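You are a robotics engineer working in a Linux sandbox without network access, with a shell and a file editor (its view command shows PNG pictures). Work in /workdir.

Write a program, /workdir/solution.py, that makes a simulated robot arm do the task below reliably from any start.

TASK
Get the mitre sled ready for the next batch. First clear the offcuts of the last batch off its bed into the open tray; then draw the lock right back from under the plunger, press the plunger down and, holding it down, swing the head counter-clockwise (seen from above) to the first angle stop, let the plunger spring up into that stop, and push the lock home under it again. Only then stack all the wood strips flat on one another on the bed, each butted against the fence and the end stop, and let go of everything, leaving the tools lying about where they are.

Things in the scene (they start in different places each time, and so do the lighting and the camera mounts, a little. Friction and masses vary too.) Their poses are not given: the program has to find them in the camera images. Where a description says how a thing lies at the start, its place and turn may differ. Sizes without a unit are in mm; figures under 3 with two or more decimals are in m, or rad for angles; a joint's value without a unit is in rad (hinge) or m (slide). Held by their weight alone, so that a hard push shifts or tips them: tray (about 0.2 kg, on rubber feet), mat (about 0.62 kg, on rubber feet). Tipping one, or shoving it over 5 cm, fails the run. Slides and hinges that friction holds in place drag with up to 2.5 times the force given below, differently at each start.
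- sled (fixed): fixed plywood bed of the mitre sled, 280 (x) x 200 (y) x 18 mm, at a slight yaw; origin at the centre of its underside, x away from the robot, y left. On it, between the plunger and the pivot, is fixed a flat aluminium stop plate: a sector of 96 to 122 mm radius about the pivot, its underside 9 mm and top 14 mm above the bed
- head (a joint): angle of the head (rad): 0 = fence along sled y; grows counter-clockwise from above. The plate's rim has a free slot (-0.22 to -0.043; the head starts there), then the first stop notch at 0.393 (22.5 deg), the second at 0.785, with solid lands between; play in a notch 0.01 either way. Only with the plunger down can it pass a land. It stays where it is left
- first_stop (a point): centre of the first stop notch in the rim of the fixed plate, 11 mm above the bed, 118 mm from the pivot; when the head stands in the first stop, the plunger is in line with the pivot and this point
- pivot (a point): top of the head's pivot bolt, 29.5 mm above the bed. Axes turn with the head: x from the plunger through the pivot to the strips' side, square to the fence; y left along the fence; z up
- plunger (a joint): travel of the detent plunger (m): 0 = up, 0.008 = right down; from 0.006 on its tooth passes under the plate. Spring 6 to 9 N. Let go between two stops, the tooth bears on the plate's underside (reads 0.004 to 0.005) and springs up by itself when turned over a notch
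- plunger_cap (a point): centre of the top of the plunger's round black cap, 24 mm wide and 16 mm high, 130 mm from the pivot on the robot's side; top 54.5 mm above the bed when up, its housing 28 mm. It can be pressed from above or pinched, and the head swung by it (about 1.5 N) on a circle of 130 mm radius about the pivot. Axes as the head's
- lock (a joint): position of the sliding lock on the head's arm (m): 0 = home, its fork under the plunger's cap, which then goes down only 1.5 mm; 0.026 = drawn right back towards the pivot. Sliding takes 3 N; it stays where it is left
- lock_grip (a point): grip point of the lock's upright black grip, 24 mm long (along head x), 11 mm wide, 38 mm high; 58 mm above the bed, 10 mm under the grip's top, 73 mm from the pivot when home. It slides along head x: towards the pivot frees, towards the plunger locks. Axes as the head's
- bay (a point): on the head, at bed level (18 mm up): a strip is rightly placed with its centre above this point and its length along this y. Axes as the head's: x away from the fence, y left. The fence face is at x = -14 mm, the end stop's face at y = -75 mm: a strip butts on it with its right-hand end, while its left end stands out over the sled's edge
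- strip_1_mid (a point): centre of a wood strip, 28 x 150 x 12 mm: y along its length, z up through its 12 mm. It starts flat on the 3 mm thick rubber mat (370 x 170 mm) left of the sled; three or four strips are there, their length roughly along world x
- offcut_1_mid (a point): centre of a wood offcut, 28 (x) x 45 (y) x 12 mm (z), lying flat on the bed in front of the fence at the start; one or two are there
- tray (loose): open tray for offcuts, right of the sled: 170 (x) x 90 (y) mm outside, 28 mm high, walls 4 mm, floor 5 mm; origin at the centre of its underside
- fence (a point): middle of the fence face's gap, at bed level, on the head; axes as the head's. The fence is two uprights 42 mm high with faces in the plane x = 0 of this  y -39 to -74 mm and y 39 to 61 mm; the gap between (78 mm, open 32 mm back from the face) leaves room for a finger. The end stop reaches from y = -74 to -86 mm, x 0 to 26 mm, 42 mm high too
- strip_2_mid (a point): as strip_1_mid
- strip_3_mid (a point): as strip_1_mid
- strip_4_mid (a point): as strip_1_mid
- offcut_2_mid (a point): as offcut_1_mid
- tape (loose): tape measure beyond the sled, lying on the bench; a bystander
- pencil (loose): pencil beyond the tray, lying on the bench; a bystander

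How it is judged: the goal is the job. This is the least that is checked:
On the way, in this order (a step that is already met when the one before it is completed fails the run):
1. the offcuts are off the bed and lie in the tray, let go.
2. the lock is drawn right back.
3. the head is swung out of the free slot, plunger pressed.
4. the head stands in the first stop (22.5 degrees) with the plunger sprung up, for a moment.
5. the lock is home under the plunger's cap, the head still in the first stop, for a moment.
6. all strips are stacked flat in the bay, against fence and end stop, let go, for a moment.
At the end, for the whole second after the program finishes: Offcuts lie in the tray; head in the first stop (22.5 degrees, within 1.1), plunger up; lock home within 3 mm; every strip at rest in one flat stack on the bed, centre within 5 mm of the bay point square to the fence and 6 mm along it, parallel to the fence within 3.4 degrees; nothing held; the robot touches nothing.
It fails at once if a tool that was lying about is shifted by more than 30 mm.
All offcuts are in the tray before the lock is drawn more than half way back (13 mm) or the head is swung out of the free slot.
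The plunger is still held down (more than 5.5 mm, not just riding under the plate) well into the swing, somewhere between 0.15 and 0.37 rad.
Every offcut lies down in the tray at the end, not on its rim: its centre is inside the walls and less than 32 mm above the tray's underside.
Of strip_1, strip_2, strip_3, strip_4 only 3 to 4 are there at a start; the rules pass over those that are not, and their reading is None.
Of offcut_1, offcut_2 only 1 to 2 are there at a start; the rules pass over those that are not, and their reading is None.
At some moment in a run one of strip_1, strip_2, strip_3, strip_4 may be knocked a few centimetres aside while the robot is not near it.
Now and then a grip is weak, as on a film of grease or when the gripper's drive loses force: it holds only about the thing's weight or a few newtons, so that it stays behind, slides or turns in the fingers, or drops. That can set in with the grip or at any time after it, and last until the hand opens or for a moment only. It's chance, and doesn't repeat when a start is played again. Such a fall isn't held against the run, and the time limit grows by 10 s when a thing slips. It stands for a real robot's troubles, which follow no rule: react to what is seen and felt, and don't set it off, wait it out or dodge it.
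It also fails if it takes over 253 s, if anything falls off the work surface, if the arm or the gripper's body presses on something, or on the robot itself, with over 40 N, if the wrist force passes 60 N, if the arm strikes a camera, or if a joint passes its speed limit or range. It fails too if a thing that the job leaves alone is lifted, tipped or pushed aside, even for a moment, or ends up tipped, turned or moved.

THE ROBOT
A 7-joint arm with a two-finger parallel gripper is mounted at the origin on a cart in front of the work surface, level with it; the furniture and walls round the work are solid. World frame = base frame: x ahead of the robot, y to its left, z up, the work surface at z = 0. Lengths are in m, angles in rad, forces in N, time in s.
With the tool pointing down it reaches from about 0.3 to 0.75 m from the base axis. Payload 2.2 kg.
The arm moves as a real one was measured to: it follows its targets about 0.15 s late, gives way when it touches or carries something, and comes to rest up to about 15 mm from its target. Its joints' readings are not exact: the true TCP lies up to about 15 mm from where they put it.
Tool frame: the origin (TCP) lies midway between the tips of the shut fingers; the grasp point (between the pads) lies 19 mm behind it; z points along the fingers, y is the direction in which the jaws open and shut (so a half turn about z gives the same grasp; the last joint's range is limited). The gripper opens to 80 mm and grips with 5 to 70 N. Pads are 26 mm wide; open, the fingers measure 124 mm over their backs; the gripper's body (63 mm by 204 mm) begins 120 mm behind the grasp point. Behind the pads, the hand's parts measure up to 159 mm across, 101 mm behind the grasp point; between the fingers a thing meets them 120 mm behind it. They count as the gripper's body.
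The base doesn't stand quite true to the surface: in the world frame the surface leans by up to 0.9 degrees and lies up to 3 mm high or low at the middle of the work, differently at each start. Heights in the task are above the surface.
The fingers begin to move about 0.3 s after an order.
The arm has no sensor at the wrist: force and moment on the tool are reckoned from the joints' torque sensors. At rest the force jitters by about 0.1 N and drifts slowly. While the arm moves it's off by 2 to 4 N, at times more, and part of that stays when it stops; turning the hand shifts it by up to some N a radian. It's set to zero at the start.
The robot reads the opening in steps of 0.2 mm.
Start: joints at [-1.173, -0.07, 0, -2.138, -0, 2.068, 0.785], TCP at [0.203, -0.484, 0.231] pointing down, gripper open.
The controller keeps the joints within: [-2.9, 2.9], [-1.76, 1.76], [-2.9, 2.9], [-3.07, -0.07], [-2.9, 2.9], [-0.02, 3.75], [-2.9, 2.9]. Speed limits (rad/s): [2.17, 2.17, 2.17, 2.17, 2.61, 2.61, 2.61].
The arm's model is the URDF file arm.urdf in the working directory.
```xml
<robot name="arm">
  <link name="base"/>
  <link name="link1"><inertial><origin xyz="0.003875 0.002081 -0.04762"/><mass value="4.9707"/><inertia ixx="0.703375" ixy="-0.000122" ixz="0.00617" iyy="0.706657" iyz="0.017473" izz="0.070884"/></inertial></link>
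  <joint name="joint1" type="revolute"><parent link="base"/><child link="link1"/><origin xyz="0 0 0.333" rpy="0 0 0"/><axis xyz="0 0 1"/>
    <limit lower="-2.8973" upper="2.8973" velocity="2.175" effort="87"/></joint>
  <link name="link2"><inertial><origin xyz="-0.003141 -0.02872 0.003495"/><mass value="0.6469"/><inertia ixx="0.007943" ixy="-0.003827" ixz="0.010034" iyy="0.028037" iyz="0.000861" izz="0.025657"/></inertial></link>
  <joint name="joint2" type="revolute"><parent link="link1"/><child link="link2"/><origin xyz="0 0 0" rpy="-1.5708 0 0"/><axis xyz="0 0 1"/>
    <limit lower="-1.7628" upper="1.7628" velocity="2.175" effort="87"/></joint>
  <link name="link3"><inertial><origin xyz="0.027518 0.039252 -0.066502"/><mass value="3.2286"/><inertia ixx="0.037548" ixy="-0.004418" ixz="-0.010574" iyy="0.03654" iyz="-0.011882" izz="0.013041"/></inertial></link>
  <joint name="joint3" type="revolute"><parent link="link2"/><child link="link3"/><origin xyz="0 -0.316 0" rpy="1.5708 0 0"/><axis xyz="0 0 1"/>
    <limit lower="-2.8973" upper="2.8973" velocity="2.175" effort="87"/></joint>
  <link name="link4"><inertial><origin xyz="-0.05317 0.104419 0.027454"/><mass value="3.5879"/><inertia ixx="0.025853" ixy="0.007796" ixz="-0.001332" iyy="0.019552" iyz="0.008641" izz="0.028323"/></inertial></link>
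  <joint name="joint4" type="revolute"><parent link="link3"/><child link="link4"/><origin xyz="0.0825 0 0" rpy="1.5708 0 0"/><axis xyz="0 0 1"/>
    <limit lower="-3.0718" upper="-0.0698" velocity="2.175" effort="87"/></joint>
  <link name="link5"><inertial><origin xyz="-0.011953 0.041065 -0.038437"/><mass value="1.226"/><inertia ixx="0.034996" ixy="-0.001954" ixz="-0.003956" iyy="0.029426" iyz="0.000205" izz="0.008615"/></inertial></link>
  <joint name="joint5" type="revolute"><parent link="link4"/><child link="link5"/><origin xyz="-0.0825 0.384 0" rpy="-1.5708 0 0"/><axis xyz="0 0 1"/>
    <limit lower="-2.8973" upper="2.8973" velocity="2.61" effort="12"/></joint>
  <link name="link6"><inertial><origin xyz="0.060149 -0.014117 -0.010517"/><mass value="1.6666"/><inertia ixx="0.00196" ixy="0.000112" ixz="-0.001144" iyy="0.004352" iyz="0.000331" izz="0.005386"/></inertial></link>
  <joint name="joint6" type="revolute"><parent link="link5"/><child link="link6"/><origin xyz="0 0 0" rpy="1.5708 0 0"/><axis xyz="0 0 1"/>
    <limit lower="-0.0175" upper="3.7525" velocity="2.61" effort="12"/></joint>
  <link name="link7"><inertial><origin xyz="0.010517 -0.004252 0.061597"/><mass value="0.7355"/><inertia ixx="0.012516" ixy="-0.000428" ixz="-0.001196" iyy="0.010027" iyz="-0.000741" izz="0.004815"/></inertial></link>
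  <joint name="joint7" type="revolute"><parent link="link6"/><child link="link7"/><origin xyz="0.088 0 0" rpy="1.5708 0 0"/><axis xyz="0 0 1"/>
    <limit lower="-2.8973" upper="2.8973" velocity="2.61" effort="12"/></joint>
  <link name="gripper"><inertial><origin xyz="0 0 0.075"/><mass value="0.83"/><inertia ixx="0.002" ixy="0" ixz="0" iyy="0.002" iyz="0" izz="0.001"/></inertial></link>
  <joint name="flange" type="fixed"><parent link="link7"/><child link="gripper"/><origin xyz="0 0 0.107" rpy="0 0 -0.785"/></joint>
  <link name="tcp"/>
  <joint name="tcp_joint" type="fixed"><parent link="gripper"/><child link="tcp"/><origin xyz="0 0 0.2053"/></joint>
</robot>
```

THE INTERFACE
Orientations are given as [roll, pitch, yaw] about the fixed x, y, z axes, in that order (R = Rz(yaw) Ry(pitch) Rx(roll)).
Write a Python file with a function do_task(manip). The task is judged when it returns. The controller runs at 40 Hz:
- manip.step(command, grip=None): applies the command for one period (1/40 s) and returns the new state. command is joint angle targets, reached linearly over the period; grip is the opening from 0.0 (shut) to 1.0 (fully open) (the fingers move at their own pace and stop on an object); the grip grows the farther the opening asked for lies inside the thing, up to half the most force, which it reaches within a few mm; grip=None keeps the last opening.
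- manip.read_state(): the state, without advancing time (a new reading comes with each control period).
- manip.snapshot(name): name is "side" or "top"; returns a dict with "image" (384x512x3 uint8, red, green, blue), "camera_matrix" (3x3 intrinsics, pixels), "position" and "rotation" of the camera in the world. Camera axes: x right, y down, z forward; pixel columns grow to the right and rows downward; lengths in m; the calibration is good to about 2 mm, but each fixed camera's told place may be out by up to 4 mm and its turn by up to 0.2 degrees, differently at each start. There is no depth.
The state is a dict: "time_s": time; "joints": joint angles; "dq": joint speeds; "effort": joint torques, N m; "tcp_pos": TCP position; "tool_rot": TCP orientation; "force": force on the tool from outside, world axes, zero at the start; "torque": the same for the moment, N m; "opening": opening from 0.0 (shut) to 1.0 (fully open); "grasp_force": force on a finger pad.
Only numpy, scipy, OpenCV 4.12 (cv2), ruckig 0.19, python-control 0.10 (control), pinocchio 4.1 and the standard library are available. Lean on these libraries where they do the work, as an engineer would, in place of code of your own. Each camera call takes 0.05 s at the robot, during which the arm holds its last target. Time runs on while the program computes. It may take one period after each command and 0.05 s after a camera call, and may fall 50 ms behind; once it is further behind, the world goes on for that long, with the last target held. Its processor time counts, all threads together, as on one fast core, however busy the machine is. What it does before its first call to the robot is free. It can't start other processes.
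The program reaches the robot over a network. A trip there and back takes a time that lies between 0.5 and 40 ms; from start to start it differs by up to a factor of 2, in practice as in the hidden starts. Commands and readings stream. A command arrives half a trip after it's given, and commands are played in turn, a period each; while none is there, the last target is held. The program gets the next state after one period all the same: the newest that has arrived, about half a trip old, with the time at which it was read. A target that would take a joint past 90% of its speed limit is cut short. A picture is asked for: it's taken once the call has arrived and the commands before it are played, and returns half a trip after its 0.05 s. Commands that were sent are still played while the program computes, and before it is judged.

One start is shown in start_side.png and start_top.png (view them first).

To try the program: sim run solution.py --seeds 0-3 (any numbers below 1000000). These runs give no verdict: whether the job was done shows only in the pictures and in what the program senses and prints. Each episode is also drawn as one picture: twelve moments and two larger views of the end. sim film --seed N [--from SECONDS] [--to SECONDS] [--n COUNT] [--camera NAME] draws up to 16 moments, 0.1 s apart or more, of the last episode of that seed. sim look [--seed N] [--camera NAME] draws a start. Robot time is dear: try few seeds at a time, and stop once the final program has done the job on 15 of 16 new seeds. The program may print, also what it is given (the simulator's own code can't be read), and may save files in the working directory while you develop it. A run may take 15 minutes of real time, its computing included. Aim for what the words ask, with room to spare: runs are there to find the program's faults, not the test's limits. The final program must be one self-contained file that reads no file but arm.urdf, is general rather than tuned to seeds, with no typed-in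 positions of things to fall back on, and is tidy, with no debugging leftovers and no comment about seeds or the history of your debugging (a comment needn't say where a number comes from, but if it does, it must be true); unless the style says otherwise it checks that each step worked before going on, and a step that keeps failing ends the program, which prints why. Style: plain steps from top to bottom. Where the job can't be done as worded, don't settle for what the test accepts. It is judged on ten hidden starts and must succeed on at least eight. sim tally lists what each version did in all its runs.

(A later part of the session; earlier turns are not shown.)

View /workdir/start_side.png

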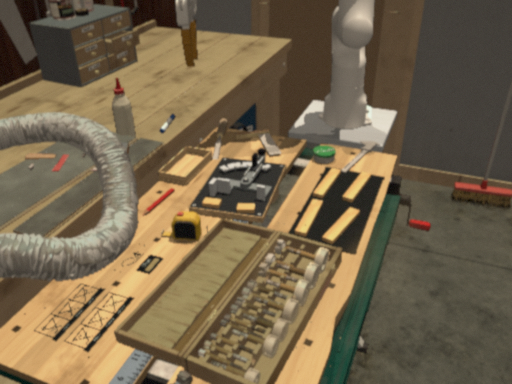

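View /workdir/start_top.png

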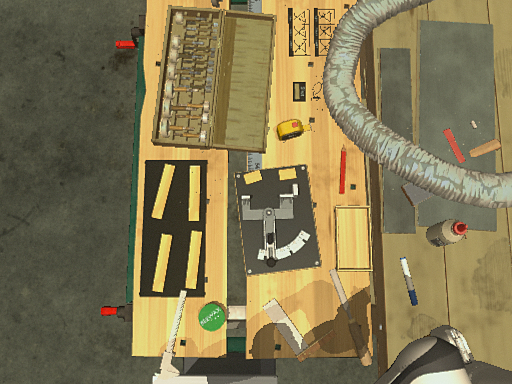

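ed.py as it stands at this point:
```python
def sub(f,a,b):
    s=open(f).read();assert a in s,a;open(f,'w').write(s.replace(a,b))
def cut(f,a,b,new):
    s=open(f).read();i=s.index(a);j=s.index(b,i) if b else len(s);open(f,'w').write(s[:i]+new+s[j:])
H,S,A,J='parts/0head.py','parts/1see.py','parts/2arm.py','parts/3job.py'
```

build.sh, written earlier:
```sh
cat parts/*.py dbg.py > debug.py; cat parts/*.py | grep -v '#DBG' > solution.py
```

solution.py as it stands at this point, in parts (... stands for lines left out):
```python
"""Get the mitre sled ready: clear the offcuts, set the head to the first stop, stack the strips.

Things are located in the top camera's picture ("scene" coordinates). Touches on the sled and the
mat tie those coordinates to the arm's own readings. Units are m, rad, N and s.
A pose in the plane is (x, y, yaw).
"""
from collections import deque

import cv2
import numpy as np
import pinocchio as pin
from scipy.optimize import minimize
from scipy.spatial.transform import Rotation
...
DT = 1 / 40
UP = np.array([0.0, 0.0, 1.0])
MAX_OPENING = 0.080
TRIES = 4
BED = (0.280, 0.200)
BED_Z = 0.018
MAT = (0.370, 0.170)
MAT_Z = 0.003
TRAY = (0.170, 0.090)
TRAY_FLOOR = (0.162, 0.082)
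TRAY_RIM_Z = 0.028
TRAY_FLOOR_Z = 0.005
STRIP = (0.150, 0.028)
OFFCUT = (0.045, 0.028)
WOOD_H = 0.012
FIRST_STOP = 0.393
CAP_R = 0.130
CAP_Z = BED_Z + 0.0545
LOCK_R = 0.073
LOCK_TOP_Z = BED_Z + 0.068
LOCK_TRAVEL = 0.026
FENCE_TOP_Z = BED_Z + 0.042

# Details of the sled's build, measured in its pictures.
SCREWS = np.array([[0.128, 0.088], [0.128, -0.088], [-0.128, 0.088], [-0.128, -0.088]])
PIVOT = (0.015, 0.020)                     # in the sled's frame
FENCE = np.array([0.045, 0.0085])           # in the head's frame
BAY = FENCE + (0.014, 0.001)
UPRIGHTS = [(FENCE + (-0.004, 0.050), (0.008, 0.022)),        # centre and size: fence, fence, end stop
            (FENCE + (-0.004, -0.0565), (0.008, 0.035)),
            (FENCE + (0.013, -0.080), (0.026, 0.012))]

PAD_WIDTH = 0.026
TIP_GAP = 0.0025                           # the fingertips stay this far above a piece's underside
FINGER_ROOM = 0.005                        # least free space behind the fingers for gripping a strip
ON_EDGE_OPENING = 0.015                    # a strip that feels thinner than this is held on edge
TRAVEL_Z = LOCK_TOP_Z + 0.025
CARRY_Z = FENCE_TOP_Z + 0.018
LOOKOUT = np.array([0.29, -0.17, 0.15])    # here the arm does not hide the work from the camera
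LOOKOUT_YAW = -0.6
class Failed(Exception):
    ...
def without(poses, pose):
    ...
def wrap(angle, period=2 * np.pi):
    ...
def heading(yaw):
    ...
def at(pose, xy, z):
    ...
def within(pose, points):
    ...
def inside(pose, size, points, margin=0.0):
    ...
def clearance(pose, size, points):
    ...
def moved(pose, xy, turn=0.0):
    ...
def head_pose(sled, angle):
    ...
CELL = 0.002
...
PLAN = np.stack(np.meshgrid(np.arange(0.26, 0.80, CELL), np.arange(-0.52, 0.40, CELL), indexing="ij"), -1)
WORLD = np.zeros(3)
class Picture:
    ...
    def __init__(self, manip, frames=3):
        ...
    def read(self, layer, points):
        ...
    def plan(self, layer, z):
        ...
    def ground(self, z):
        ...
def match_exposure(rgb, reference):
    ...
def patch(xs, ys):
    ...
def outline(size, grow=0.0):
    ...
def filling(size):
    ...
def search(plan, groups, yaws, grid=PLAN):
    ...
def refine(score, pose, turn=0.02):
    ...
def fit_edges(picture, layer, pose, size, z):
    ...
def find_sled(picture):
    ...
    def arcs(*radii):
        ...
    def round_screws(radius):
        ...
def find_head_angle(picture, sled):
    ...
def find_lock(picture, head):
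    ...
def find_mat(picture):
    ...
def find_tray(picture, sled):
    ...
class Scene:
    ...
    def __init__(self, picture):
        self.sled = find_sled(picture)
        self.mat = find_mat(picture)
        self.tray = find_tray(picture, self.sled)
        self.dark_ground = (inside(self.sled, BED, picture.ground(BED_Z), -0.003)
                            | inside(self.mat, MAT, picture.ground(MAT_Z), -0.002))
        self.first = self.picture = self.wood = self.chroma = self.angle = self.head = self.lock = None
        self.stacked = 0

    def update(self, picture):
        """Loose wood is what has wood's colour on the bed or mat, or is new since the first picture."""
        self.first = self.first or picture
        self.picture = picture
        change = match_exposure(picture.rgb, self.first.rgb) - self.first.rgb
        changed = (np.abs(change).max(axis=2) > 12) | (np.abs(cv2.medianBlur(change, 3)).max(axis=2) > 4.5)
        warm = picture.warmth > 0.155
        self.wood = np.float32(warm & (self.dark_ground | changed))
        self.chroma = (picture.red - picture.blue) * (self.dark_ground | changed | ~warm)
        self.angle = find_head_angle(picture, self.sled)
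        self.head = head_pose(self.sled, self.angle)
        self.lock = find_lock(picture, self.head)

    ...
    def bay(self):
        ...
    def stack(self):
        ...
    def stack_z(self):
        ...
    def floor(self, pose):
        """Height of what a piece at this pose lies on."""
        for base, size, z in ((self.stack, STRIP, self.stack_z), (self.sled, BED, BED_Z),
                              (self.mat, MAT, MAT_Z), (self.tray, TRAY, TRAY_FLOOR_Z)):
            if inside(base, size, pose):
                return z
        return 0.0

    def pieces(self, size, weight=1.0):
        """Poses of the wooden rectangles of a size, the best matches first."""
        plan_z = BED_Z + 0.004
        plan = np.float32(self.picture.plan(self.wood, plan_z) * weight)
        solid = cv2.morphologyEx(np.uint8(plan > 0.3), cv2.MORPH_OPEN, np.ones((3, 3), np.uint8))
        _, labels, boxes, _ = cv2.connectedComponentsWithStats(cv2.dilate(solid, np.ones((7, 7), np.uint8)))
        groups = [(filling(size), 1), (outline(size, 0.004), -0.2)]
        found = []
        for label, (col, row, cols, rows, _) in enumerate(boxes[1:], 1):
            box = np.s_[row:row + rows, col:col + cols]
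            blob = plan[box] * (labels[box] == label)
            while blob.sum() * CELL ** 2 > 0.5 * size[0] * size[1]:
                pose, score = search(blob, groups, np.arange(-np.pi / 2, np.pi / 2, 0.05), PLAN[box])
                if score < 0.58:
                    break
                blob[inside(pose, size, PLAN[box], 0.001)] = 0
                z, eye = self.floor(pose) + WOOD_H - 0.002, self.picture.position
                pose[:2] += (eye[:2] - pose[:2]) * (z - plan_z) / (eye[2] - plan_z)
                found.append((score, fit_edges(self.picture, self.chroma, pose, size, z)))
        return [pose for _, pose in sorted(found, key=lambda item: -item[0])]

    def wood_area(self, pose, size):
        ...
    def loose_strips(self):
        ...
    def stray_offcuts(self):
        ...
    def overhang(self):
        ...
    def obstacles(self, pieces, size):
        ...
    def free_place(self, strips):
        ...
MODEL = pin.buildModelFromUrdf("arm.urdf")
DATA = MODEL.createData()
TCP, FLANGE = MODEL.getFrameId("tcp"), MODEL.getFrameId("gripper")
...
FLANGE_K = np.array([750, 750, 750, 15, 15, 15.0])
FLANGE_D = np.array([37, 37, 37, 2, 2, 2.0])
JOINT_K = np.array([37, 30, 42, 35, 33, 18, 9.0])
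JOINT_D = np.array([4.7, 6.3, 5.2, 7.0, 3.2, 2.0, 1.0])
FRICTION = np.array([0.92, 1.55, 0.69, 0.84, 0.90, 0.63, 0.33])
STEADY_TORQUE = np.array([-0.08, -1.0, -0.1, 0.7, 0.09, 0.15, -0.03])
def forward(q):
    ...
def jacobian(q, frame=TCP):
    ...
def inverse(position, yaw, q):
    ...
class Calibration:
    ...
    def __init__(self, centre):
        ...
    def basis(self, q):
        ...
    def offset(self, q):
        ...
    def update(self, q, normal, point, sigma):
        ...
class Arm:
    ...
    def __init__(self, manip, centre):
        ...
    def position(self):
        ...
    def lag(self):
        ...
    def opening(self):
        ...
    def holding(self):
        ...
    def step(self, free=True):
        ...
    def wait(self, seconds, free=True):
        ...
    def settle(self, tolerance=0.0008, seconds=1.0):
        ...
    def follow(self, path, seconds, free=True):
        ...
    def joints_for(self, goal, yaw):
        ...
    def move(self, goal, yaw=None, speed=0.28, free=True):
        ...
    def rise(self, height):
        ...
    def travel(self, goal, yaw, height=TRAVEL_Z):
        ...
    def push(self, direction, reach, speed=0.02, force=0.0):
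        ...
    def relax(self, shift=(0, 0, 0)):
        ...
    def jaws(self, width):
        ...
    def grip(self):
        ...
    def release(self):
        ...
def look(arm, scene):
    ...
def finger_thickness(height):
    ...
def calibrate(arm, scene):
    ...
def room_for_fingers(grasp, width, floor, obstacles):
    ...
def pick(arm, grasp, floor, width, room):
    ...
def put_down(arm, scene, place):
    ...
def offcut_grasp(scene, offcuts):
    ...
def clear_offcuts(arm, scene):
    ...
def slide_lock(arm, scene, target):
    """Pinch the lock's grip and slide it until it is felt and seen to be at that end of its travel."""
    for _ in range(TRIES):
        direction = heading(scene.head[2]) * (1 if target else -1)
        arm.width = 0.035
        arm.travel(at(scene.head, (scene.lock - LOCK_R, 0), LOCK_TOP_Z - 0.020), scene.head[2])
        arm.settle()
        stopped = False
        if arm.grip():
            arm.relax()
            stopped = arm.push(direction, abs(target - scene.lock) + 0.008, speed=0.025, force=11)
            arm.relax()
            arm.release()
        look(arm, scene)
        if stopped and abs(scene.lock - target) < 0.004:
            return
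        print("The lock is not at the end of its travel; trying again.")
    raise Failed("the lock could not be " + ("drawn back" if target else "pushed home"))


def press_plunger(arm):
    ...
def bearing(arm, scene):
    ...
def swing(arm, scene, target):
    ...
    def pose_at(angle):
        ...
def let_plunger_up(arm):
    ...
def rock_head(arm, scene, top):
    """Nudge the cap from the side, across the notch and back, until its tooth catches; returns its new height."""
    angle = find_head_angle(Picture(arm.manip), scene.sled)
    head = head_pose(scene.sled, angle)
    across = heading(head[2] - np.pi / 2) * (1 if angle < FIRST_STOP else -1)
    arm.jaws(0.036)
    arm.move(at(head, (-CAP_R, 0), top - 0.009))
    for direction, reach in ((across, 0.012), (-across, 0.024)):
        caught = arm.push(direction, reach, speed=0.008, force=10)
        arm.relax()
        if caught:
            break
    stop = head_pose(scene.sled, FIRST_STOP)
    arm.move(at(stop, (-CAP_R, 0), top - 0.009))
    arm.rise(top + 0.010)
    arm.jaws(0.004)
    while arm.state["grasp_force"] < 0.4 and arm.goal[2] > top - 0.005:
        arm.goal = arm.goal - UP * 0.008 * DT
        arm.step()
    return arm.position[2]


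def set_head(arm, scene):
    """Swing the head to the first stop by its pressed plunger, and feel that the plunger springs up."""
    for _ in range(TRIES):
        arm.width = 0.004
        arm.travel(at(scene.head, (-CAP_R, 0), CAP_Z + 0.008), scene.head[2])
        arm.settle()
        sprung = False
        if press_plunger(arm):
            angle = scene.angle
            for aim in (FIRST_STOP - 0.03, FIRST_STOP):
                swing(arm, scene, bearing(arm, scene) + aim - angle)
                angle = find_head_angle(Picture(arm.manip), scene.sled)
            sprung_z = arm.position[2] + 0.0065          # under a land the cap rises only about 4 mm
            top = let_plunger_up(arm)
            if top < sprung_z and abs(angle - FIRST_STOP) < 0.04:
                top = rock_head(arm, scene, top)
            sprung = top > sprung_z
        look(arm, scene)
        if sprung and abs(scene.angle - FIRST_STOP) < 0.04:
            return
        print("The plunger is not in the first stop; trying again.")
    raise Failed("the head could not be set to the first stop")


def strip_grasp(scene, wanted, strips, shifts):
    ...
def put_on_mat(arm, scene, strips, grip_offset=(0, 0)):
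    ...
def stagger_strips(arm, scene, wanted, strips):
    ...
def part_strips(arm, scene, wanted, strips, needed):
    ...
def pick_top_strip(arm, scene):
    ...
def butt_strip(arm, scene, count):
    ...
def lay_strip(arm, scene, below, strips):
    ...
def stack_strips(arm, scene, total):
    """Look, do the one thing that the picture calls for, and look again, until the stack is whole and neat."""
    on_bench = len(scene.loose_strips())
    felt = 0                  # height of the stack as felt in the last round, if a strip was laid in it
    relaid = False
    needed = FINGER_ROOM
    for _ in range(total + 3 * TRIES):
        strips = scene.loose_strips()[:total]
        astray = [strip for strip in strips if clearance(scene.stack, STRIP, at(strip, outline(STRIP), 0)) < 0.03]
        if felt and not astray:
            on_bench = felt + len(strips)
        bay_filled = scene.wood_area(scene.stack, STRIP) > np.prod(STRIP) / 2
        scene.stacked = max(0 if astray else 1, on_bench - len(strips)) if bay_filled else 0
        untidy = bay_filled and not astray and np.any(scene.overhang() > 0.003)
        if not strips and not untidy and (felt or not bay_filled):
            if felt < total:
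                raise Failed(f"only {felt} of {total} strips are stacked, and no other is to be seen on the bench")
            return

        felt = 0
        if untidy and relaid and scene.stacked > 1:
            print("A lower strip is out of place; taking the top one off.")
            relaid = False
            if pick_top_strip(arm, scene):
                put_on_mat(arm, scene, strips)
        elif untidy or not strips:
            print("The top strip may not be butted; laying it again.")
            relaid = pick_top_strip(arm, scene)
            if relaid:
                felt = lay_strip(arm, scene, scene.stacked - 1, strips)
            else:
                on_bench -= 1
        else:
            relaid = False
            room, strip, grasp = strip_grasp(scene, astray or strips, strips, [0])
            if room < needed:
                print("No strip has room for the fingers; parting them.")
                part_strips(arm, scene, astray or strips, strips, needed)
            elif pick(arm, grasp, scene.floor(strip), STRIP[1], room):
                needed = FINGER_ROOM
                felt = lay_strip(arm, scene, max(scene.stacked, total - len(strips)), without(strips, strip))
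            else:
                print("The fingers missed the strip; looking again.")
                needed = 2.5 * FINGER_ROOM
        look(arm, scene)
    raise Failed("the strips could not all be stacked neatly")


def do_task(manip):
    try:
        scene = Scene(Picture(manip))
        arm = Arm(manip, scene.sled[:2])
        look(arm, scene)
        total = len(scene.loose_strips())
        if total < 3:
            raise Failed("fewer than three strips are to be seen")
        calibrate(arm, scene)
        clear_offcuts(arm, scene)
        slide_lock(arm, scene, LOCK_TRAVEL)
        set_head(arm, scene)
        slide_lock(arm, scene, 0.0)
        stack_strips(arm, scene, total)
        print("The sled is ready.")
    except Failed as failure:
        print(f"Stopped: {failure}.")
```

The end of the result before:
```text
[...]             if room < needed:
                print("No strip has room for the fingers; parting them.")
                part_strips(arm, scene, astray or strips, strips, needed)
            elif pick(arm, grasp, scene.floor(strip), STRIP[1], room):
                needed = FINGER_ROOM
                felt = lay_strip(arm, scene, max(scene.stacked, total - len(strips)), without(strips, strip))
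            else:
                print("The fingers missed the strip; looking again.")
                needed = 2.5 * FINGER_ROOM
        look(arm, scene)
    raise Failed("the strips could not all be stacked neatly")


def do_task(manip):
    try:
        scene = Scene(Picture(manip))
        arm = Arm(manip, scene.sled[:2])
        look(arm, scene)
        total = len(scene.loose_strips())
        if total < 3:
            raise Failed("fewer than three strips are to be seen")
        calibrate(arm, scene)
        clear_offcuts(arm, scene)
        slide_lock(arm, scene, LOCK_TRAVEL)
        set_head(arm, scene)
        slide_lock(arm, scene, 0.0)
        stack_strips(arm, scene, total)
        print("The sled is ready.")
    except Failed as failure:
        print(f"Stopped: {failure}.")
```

```bash
cd /workdir; python3 - <<'E'
from ed import *
sub(H,'''Touches on the sled and the
mat tie those coordinates''','''Touches on the sled tie
those coordinates''')
sub(H,'0.0085])           #','0.0085])          #')
sub(S,'warmth > 0.155','warmth > self.wood_warmth')
sub(S,'''        self.first = self.picture = self.wood''','''        on_mat = picture.read(picture.warmth, at(self.mat, filling(MAT), MAT_Z))
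        rubber, strips = np.percentile(on_mat, (40, 91))
        self.wood_warmth = rubber + 0.42 * (strips - rubber)
        self.first = self.picture = self.wood''')
sub(S,'''def pieces(self, size, weight=1.0):
        """Poses of the wooden rectangles of a size, the best matches first."""''','''def pieces(self, size, weight):
        """Poses of the wooden rectangles of a size, the best first; weight says how much each cell counts."""''')
sub(J,'''        if felt and not astray:
''','''        if felt and not astray:
            strips = strips[:max(0, total - felt)]
''')
sub(J,'abs(scene.lock - target) < 0.004','abs(scene.lock - target) < 0.005')
sub(J,'''    on_bench = len(scene.loose_strips())
''','''    on_bench = len(scene.loose_strips())
    if on_bench < total:
        print(f"Only {on_bench} of the {total} strips are still to be seen; stacking those.")
''')
sub(J,'''    angle = find_head_angle(Picture(arm.manip), scene.sled)
    head =''','''    print("The plunger has not sprung up yet; rocking the head.")
    angle = find_head_angle(Picture(arm.manip), scene.sled)
    head =''')
sub(J,'''print("The sled is ready.")''','''print(f"The sled is ready: head at {np.degrees(scene.angle):.1f} degrees, lock at {scene.lock * 1e3:.1f} mm, "
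              f"{total} strips stacked, jutting out by {scene.overhang().max() * 1e3:.1f} mm.")''')
E
sh build.sh; grep -n -i -e dbg -e seed -e pickle solution.py; md5sum solution.py; sim run solution.py --seeds 100-107 | tee f1.txt
cat > ends.py <<'E'
import cv2,sys,re,numpy as np
o=[]
for f in re.findall(r'/workdir/pics/\S+png',open(sys.argv[1]).read()):
    a=cv2.imread(f);b=cv2.resize(np.hstack([a[800:1060,70:450],a[800:1060,780:1080]]),None,fx=1.35,fy=1.35,interpolation=cv2.INTER_CUBIC)
    cv2.putText(b,f.split('_')[-1][:-4],(5,25),0,.8,(0,255,255),2);o.append(b)
if len(o)%2:o.append(o[0]*0)
cv2.imwrite('a.png',np.vstack([np.hstack(o[i:i+2]) for i in range(0,len(o),2)]))
E
python3 ends.py f1.txt
```

View /workdir/a.png

```text
7783315ac9b0798a0d03162ad31d51e9  solution.py
seed 100: ran (142.77 s, 2.03 s of it while the program computed)
  peaks (forces smoothed over 0.04 s; joint_speed as a share of its limit): {'wrist_N': 21.41, 'joint_speed': 0.73}
  printed:
    The sled is ready: head at 22.5 degrees, lock at 0.5 mm, 4 strips stacked, jutting out by 0.0 mm.
seed 101: ran (122.37 s, 1.37 s of it while the program computed)
  peaks (forces smoothed over 0.04 s; joint_speed as a share of its limit): {'wrist_N': 20.49, 'joint_speed': 0.69}
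  printed:
    The grip feels weak; gripping again.
    The grip feels weak; gripping again.
    The sled is ready: head at 22.5 degrees, lock at -1.5 mm, 3 strips stacked, jutting out by -0.5 mm.
seed 102: ran (129.16 s, 1.28 s of it while the program computed)
  peaks (forces smoothed over 0.04 s; joint_speed as a share of its limit): {'wrist_N': 22.37, 'joint_speed': 0.7}
  printed:
    The sled is ready: head at 22.5 degrees, lock at -1.0 mm, 3 strips stacked, jutting out by 0.0 mm.
seed 103: ran (155.59 s, 1.82 s of it while the program computed)
  peaks (forces smoothed over 0.04 s; joint_speed as a share of its limit): {'wrist_N': 20.28, 'joint_speed': 0.75}
  printed:
    No strip has room for the fingers; parting them.
    No strip has room for the fingers; parting them.
    The sled is ready: head at 22.3 degrees, lock at -1.5 mm, 4 strips stacked, jutting out by -0.5 mm.
seed 104: ran (144.52 s, 1.86 s of it while the program computed)
  peaks (forces smoothed over 0.04 s; joint_speed as a share of its limit): {'wrist_N': 21.99, 'joint_speed': 0.74}
  printed:
    The sled is ready: head at 22.2 degrees, lock at -1.0 mm, 4 strips stacked, jutting out by 0.0 mm.
seed 105: ran (146.62 s, 1.95 s of it while the program computed)
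  peaks (forces smoothed over 0.04 s; joint_speed as a share of its limit): {'wrist_N': 21.9, 'joint_speed': 0.71}
  printed:
    The sled is ready: head at 22.3 degrees, lock at 0.0 mm, 4 strips stacked, jutting out by 0.5 mm.
seed 106: ran (130.25 s, 2.08 s of it while the program computed)
  peaks (forces smoothed over 0.04 s; joint_speed as a share of its limit): {'wrist_N': 21.97, 'joint_speed': 0.69}
  printed:
    The sled is ready: head at 22.6 degrees, lock at -1.5 mm, 4 strips stacked, jutting out by 0.5 mm.
seed 107: ran (121.77 s, 1.52 s of it while the program computed)
  peaks (forces smoothed over 0.04 s; joint_speed as a share of its limit): {'wrist_N': 21.93, 'joint_speed': 0.7}
  printed:
    The plunger has not sprung up yet; rocking the head.
    The sled is ready: head at 22.7 degrees, lock at 0.0 mm, 3 strips stacked, jutting out by 0.0 mm.
seed 100 drawn, picture: /workdir/pics/film_42_100.png
seed 101 drawn, picture: /workdir/pics/film_42_101.png
seed 102 drawn, picture: /workdir/pics/film_42_102.png
seed 103 drawn, picture: /workdir/pics/film_42_103.png
seed 104 drawn, picture: /workdir/pics/film_42_104.png
seed 105 drawn, picture: /workdir/pics/film_42_105.png
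seed 106 drawn, picture: /workdir/pics/film_42_106.png
seed 107 drawn, picture: /workdir/pics/film_42_107.png
8 run
```

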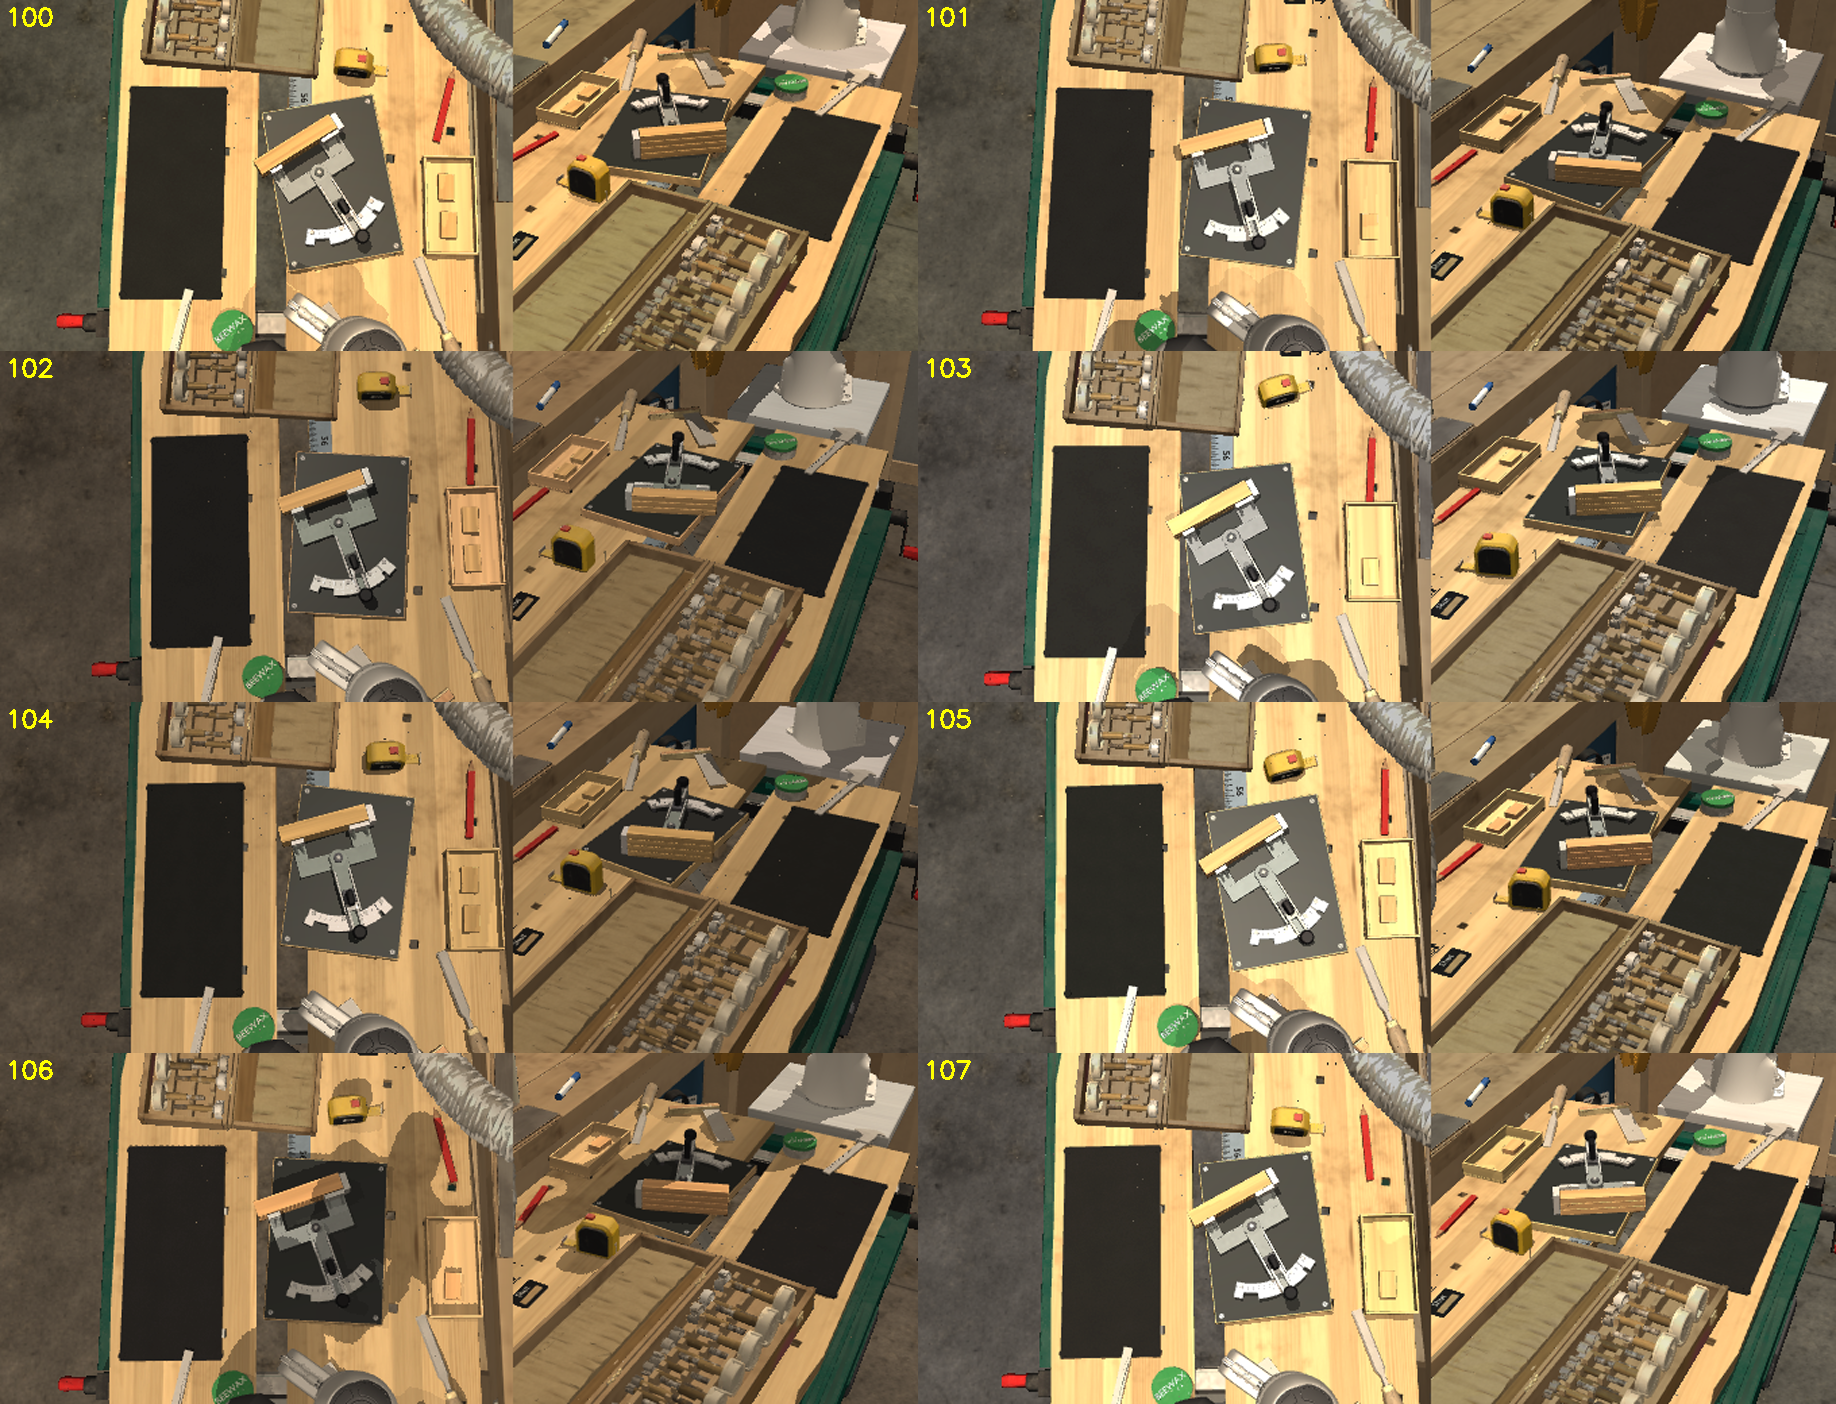

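```bash
cd /workdir; md5sum solution.py; sim run solution.py --seeds 108-115 | tee f2.txt; python3 ends.py f2.txt; sim tally | tail -4
```

View /workdir/a.png

```text
7783315ac9b0798a0d03162ad31d51e9  solution.py
seed 108: ran (130.66 s, 1.66 s of it while the program computed)
  peaks (forces smoothed over 0.04 s; joint_speed as a share of its limit): {'wrist_N': 21.9, 'joint_speed': 0.68}
  printed:
    No strip has room for the fingers; parting them.
    The sled is ready: head at 22.5 degrees, lock at -3.5 mm, 3 strips stacked, jutting out by 0.5 mm.
seed 109: ran (153.06 s, 1.75 s of it while the program computed)
  peaks (forces smoothed over 0.04 s; joint_speed as a share of its limit): {'wrist_N': 22.36, 'joint_speed': 0.7}
  printed:
    The plunger has not sprung up yet; rocking the head.
    The sled is ready: head at 22.6 degrees, lock at -0.5 mm, 4 strips stacked, jutting out by 0.0 mm.
seed 110: ran (98.96 s, 1.11 s of it while the program computed)
  peaks (forces smoothed over 0.04 s; joint_speed as a share of its limit): {'wrist_N': 22.04, 'joint_speed': 0.7}
  printed:
    Only 2 of the 3 strips are still to be seen; stacking those.
    Stopped: only 2 of 3 strips are stacked, and no other is to be seen on the bench.
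seed 111: ran (155.27 s, 2.19 s of it while the program computed)
  peaks (forces smoothed over 0.04 s; joint_speed as a share of its limit): {'wrist_N': 21.99, 'joint_speed': 0.69}
  printed:
    No strip has room for the fingers; parting them.
    No strip has room for the fingers; parting them.
    The sled is ready: head at 22.7 degrees, lock at 0.5 mm, 4 strips stacked, jutting out by 0.5 mm.
seed 112: ran (173.0 s, 2.23 s of it while the program computed)
  peaks (forces smoothed over 0.04 s; joint_speed as a share of its limit): {'wrist_N': 21.73, 'joint_speed': 0.74}
  printed:
    No strip has room for the fingers; parting them.
    No strip has room for the fingers; parting them.
    The grip feels weak; gripping again.
    The sled is ready: head at 22.3 degrees, lock at -2.0 mm, 4 strips stacked, jutting out by -0.5 mm.
seed 113: ran (136.31 s, 1.52 s of it while the program computed)
  peaks (forces smoothed over 0.04 s; joint_speed as a share of its limit): {'wrist_N': 22.06, 'joint_speed': 0.7}
  printed:
    The plunger has not sprung up yet; rocking the head.
    The sled is ready: head at 22.3 degrees, lock at 0.5 mm, 3 strips stacked, jutting out by 0.0 mm.
seed 114: ran (127.08 s, 1.27 s of it while the program computed)
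  peaks (forces smoothed over 0.04 s; joint_speed as a share of its limit): {'wrist_N': 21.63, 'joint_speed': 0.71}
  printed:
    The plunger has not sprung up yet; rocking the head.
    Only 3 of the 4 strips are still to be seen; stacking those.
    Stopped: only 3 of 4 strips are stacked, and no other is to be seen on the bench.
seed 115: ran (141.03 s, 1.33 s of it while the program computed)
  peaks (forces smoothed over 0.04 s; joint_speed as a share of its limit): {'wrist_N': 21.54, 'joint_speed': 0.7}
  printed:
    The plunger has not sprung up yet; rocking the head.
    The sled is ready: head at 22.8 degrees, lock at 0.0 mm, 3 strips stacked, jutting out by 0.0 mm.
seed 108 drawn, picture: /workdir/pics/film_50_108.png
seed 109 drawn, picture: /workdir/pics/film_50_109.png
seed 110 drawn, picture: /workdir/pics/film_50_110.png
seed 111 drawn, picture: /workdir/pics/film_50_111.png
seed 112 drawn, picture: /workdir/pics/film_50_112.png
seed 113 drawn, picture: /workdir/pics/film_50_113.png
seed 114 drawn, picture: /workdir/pics/film_50_114.png
seed 115 drawn, picture: /workdir/pics/film_50_115.png
8 run
version 8, debug.py: 6 runs, on seeds 4-9; peak wrist force 22 N, highest fall 702 mm, largest shift of a thing to be left alone 1 mm
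version 9, debug.py: 4 runs, on seeds 9-12; peak wrist force 32 N, highest fall 43 mm, largest shift of a thing to be left alone 1 mm
version 10, debug.py: 4 runs, on seeds 9-12; peak wrist force 22 N, highest fall 44 mm, largest shift of a thing to be left alone 1 mm
version 11, solution.py as it stands: 16 runs, on seeds 100-115; peak wrist force 22 N, highest fall 671 mm, largest shift of a thing to be left alone 1 mm
```

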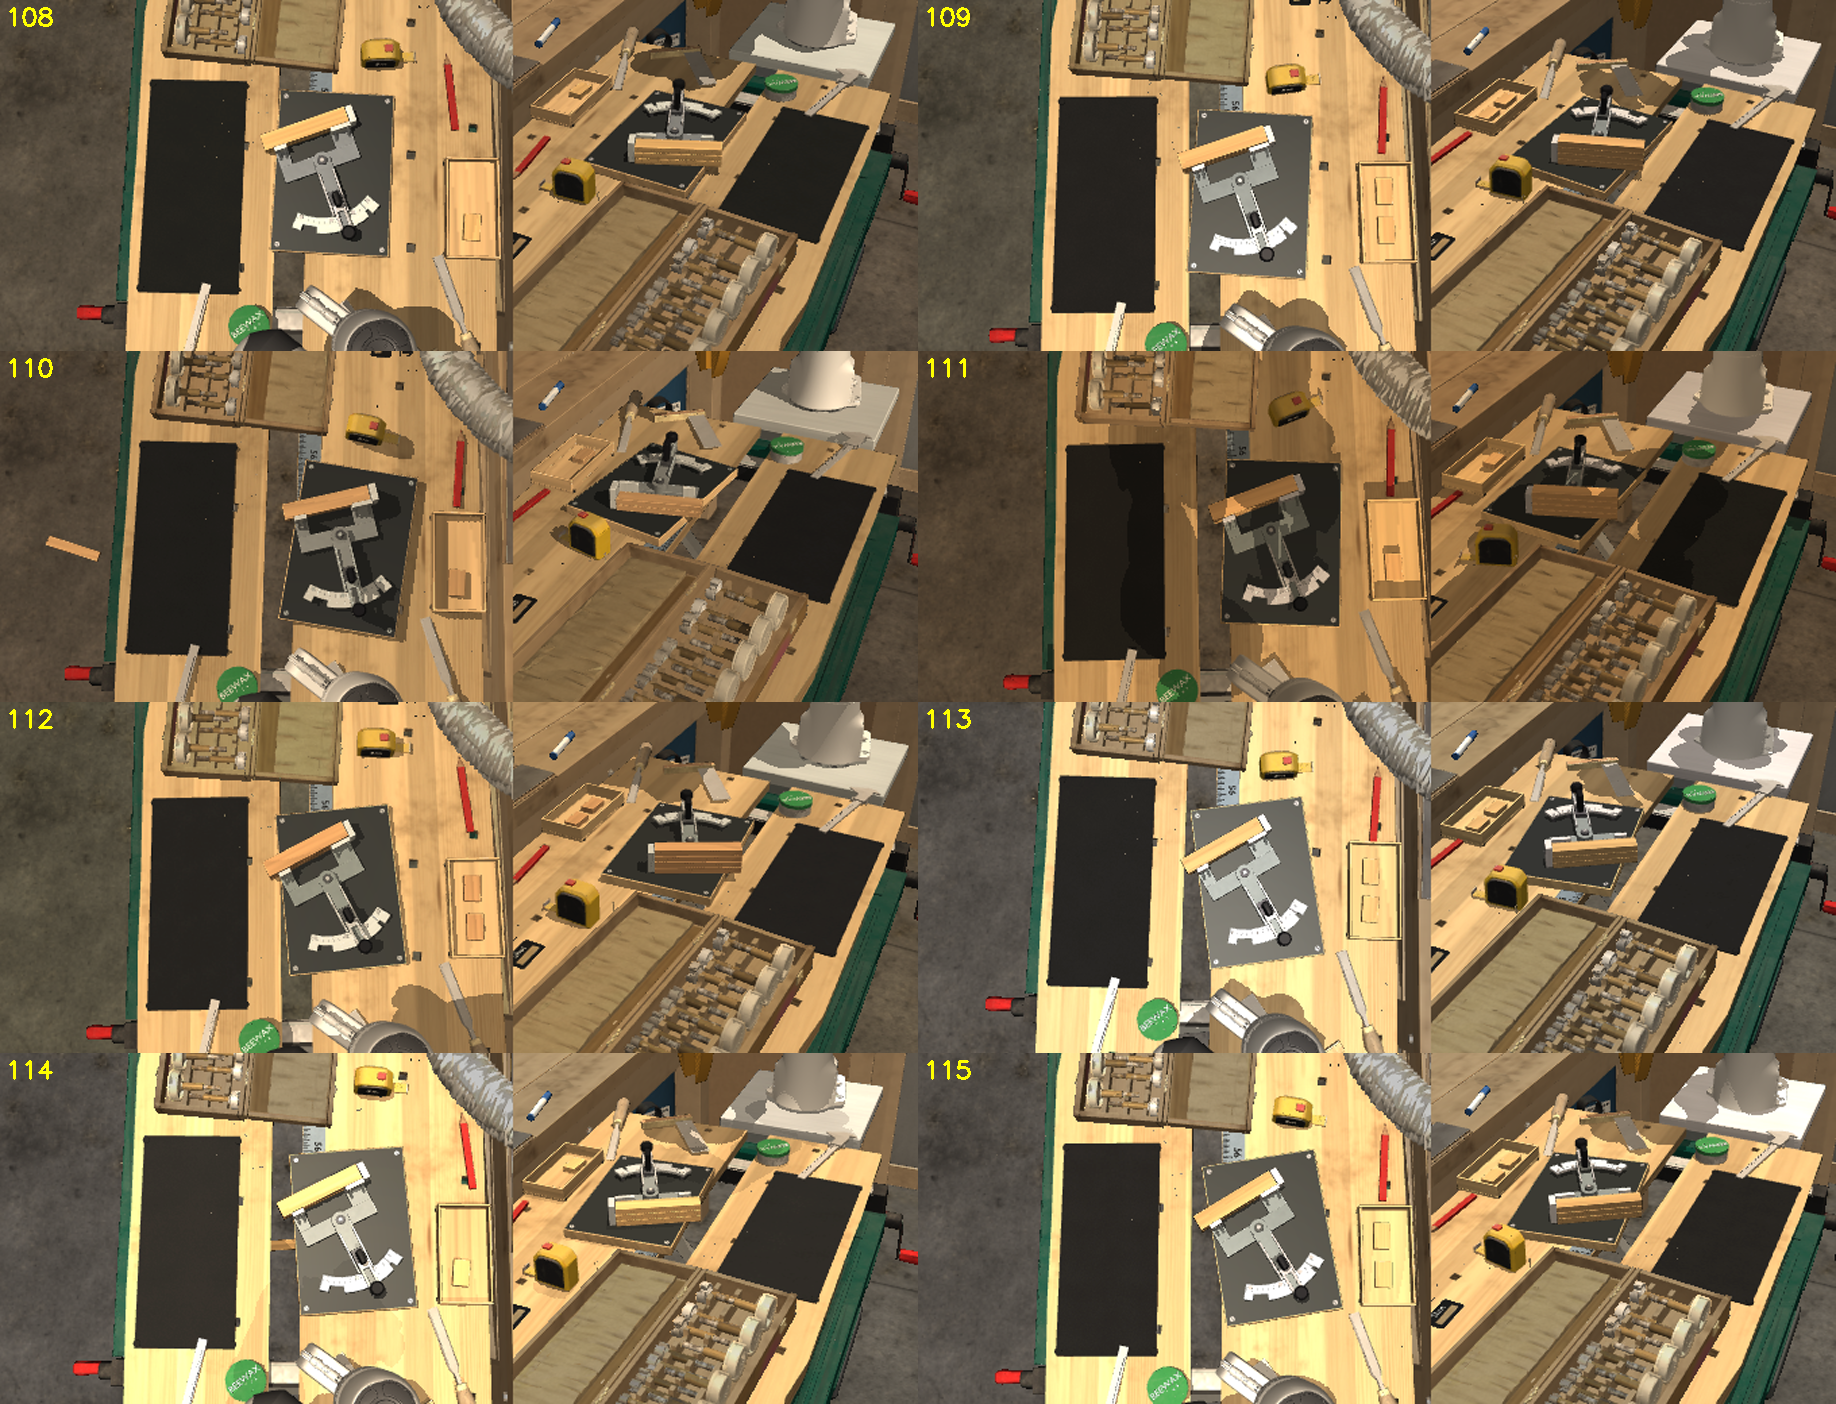

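```bash
cd /workdir; for s in 110 114; do sim film --seed $s --from 3 --to 63 --n 16 --camera top; done; cp $(ls -t pics/part*_110.png | head -1) b.png; cp $(ls -t pics/part*_114.png | head -1) c.png
```

View /workdir/b.png

View /workdir/c.png

```text
picture: /workdir/pics/part_3_110.png
picture: /workdir/pics/part_4_114.png
```

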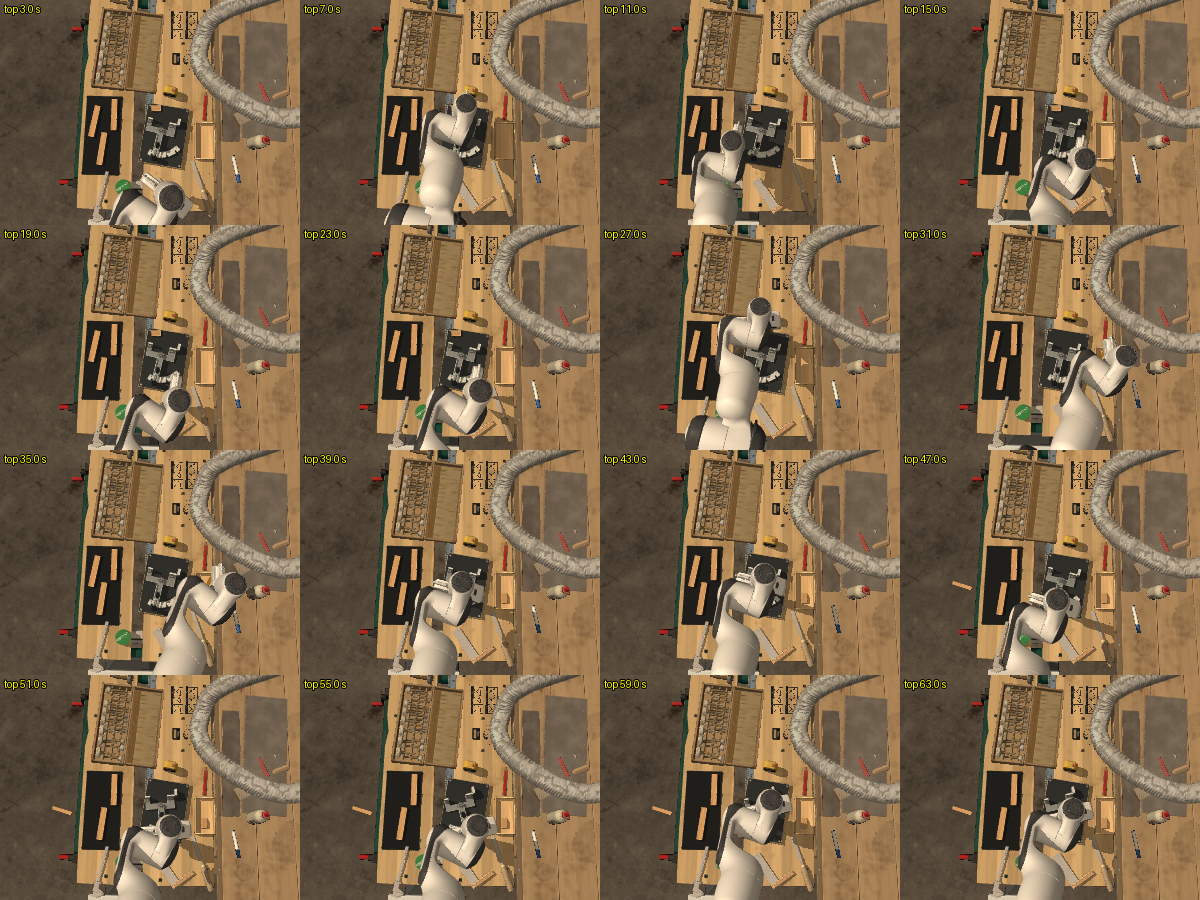

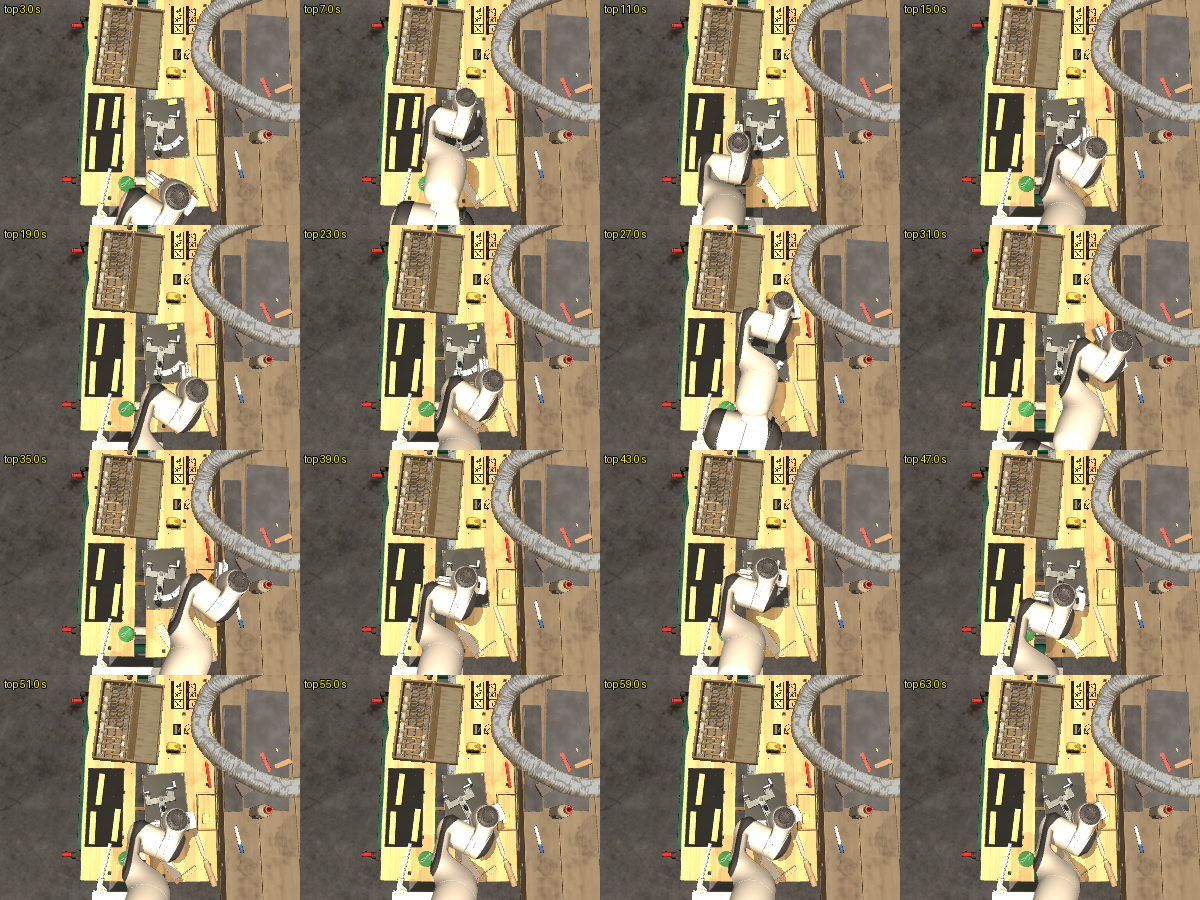

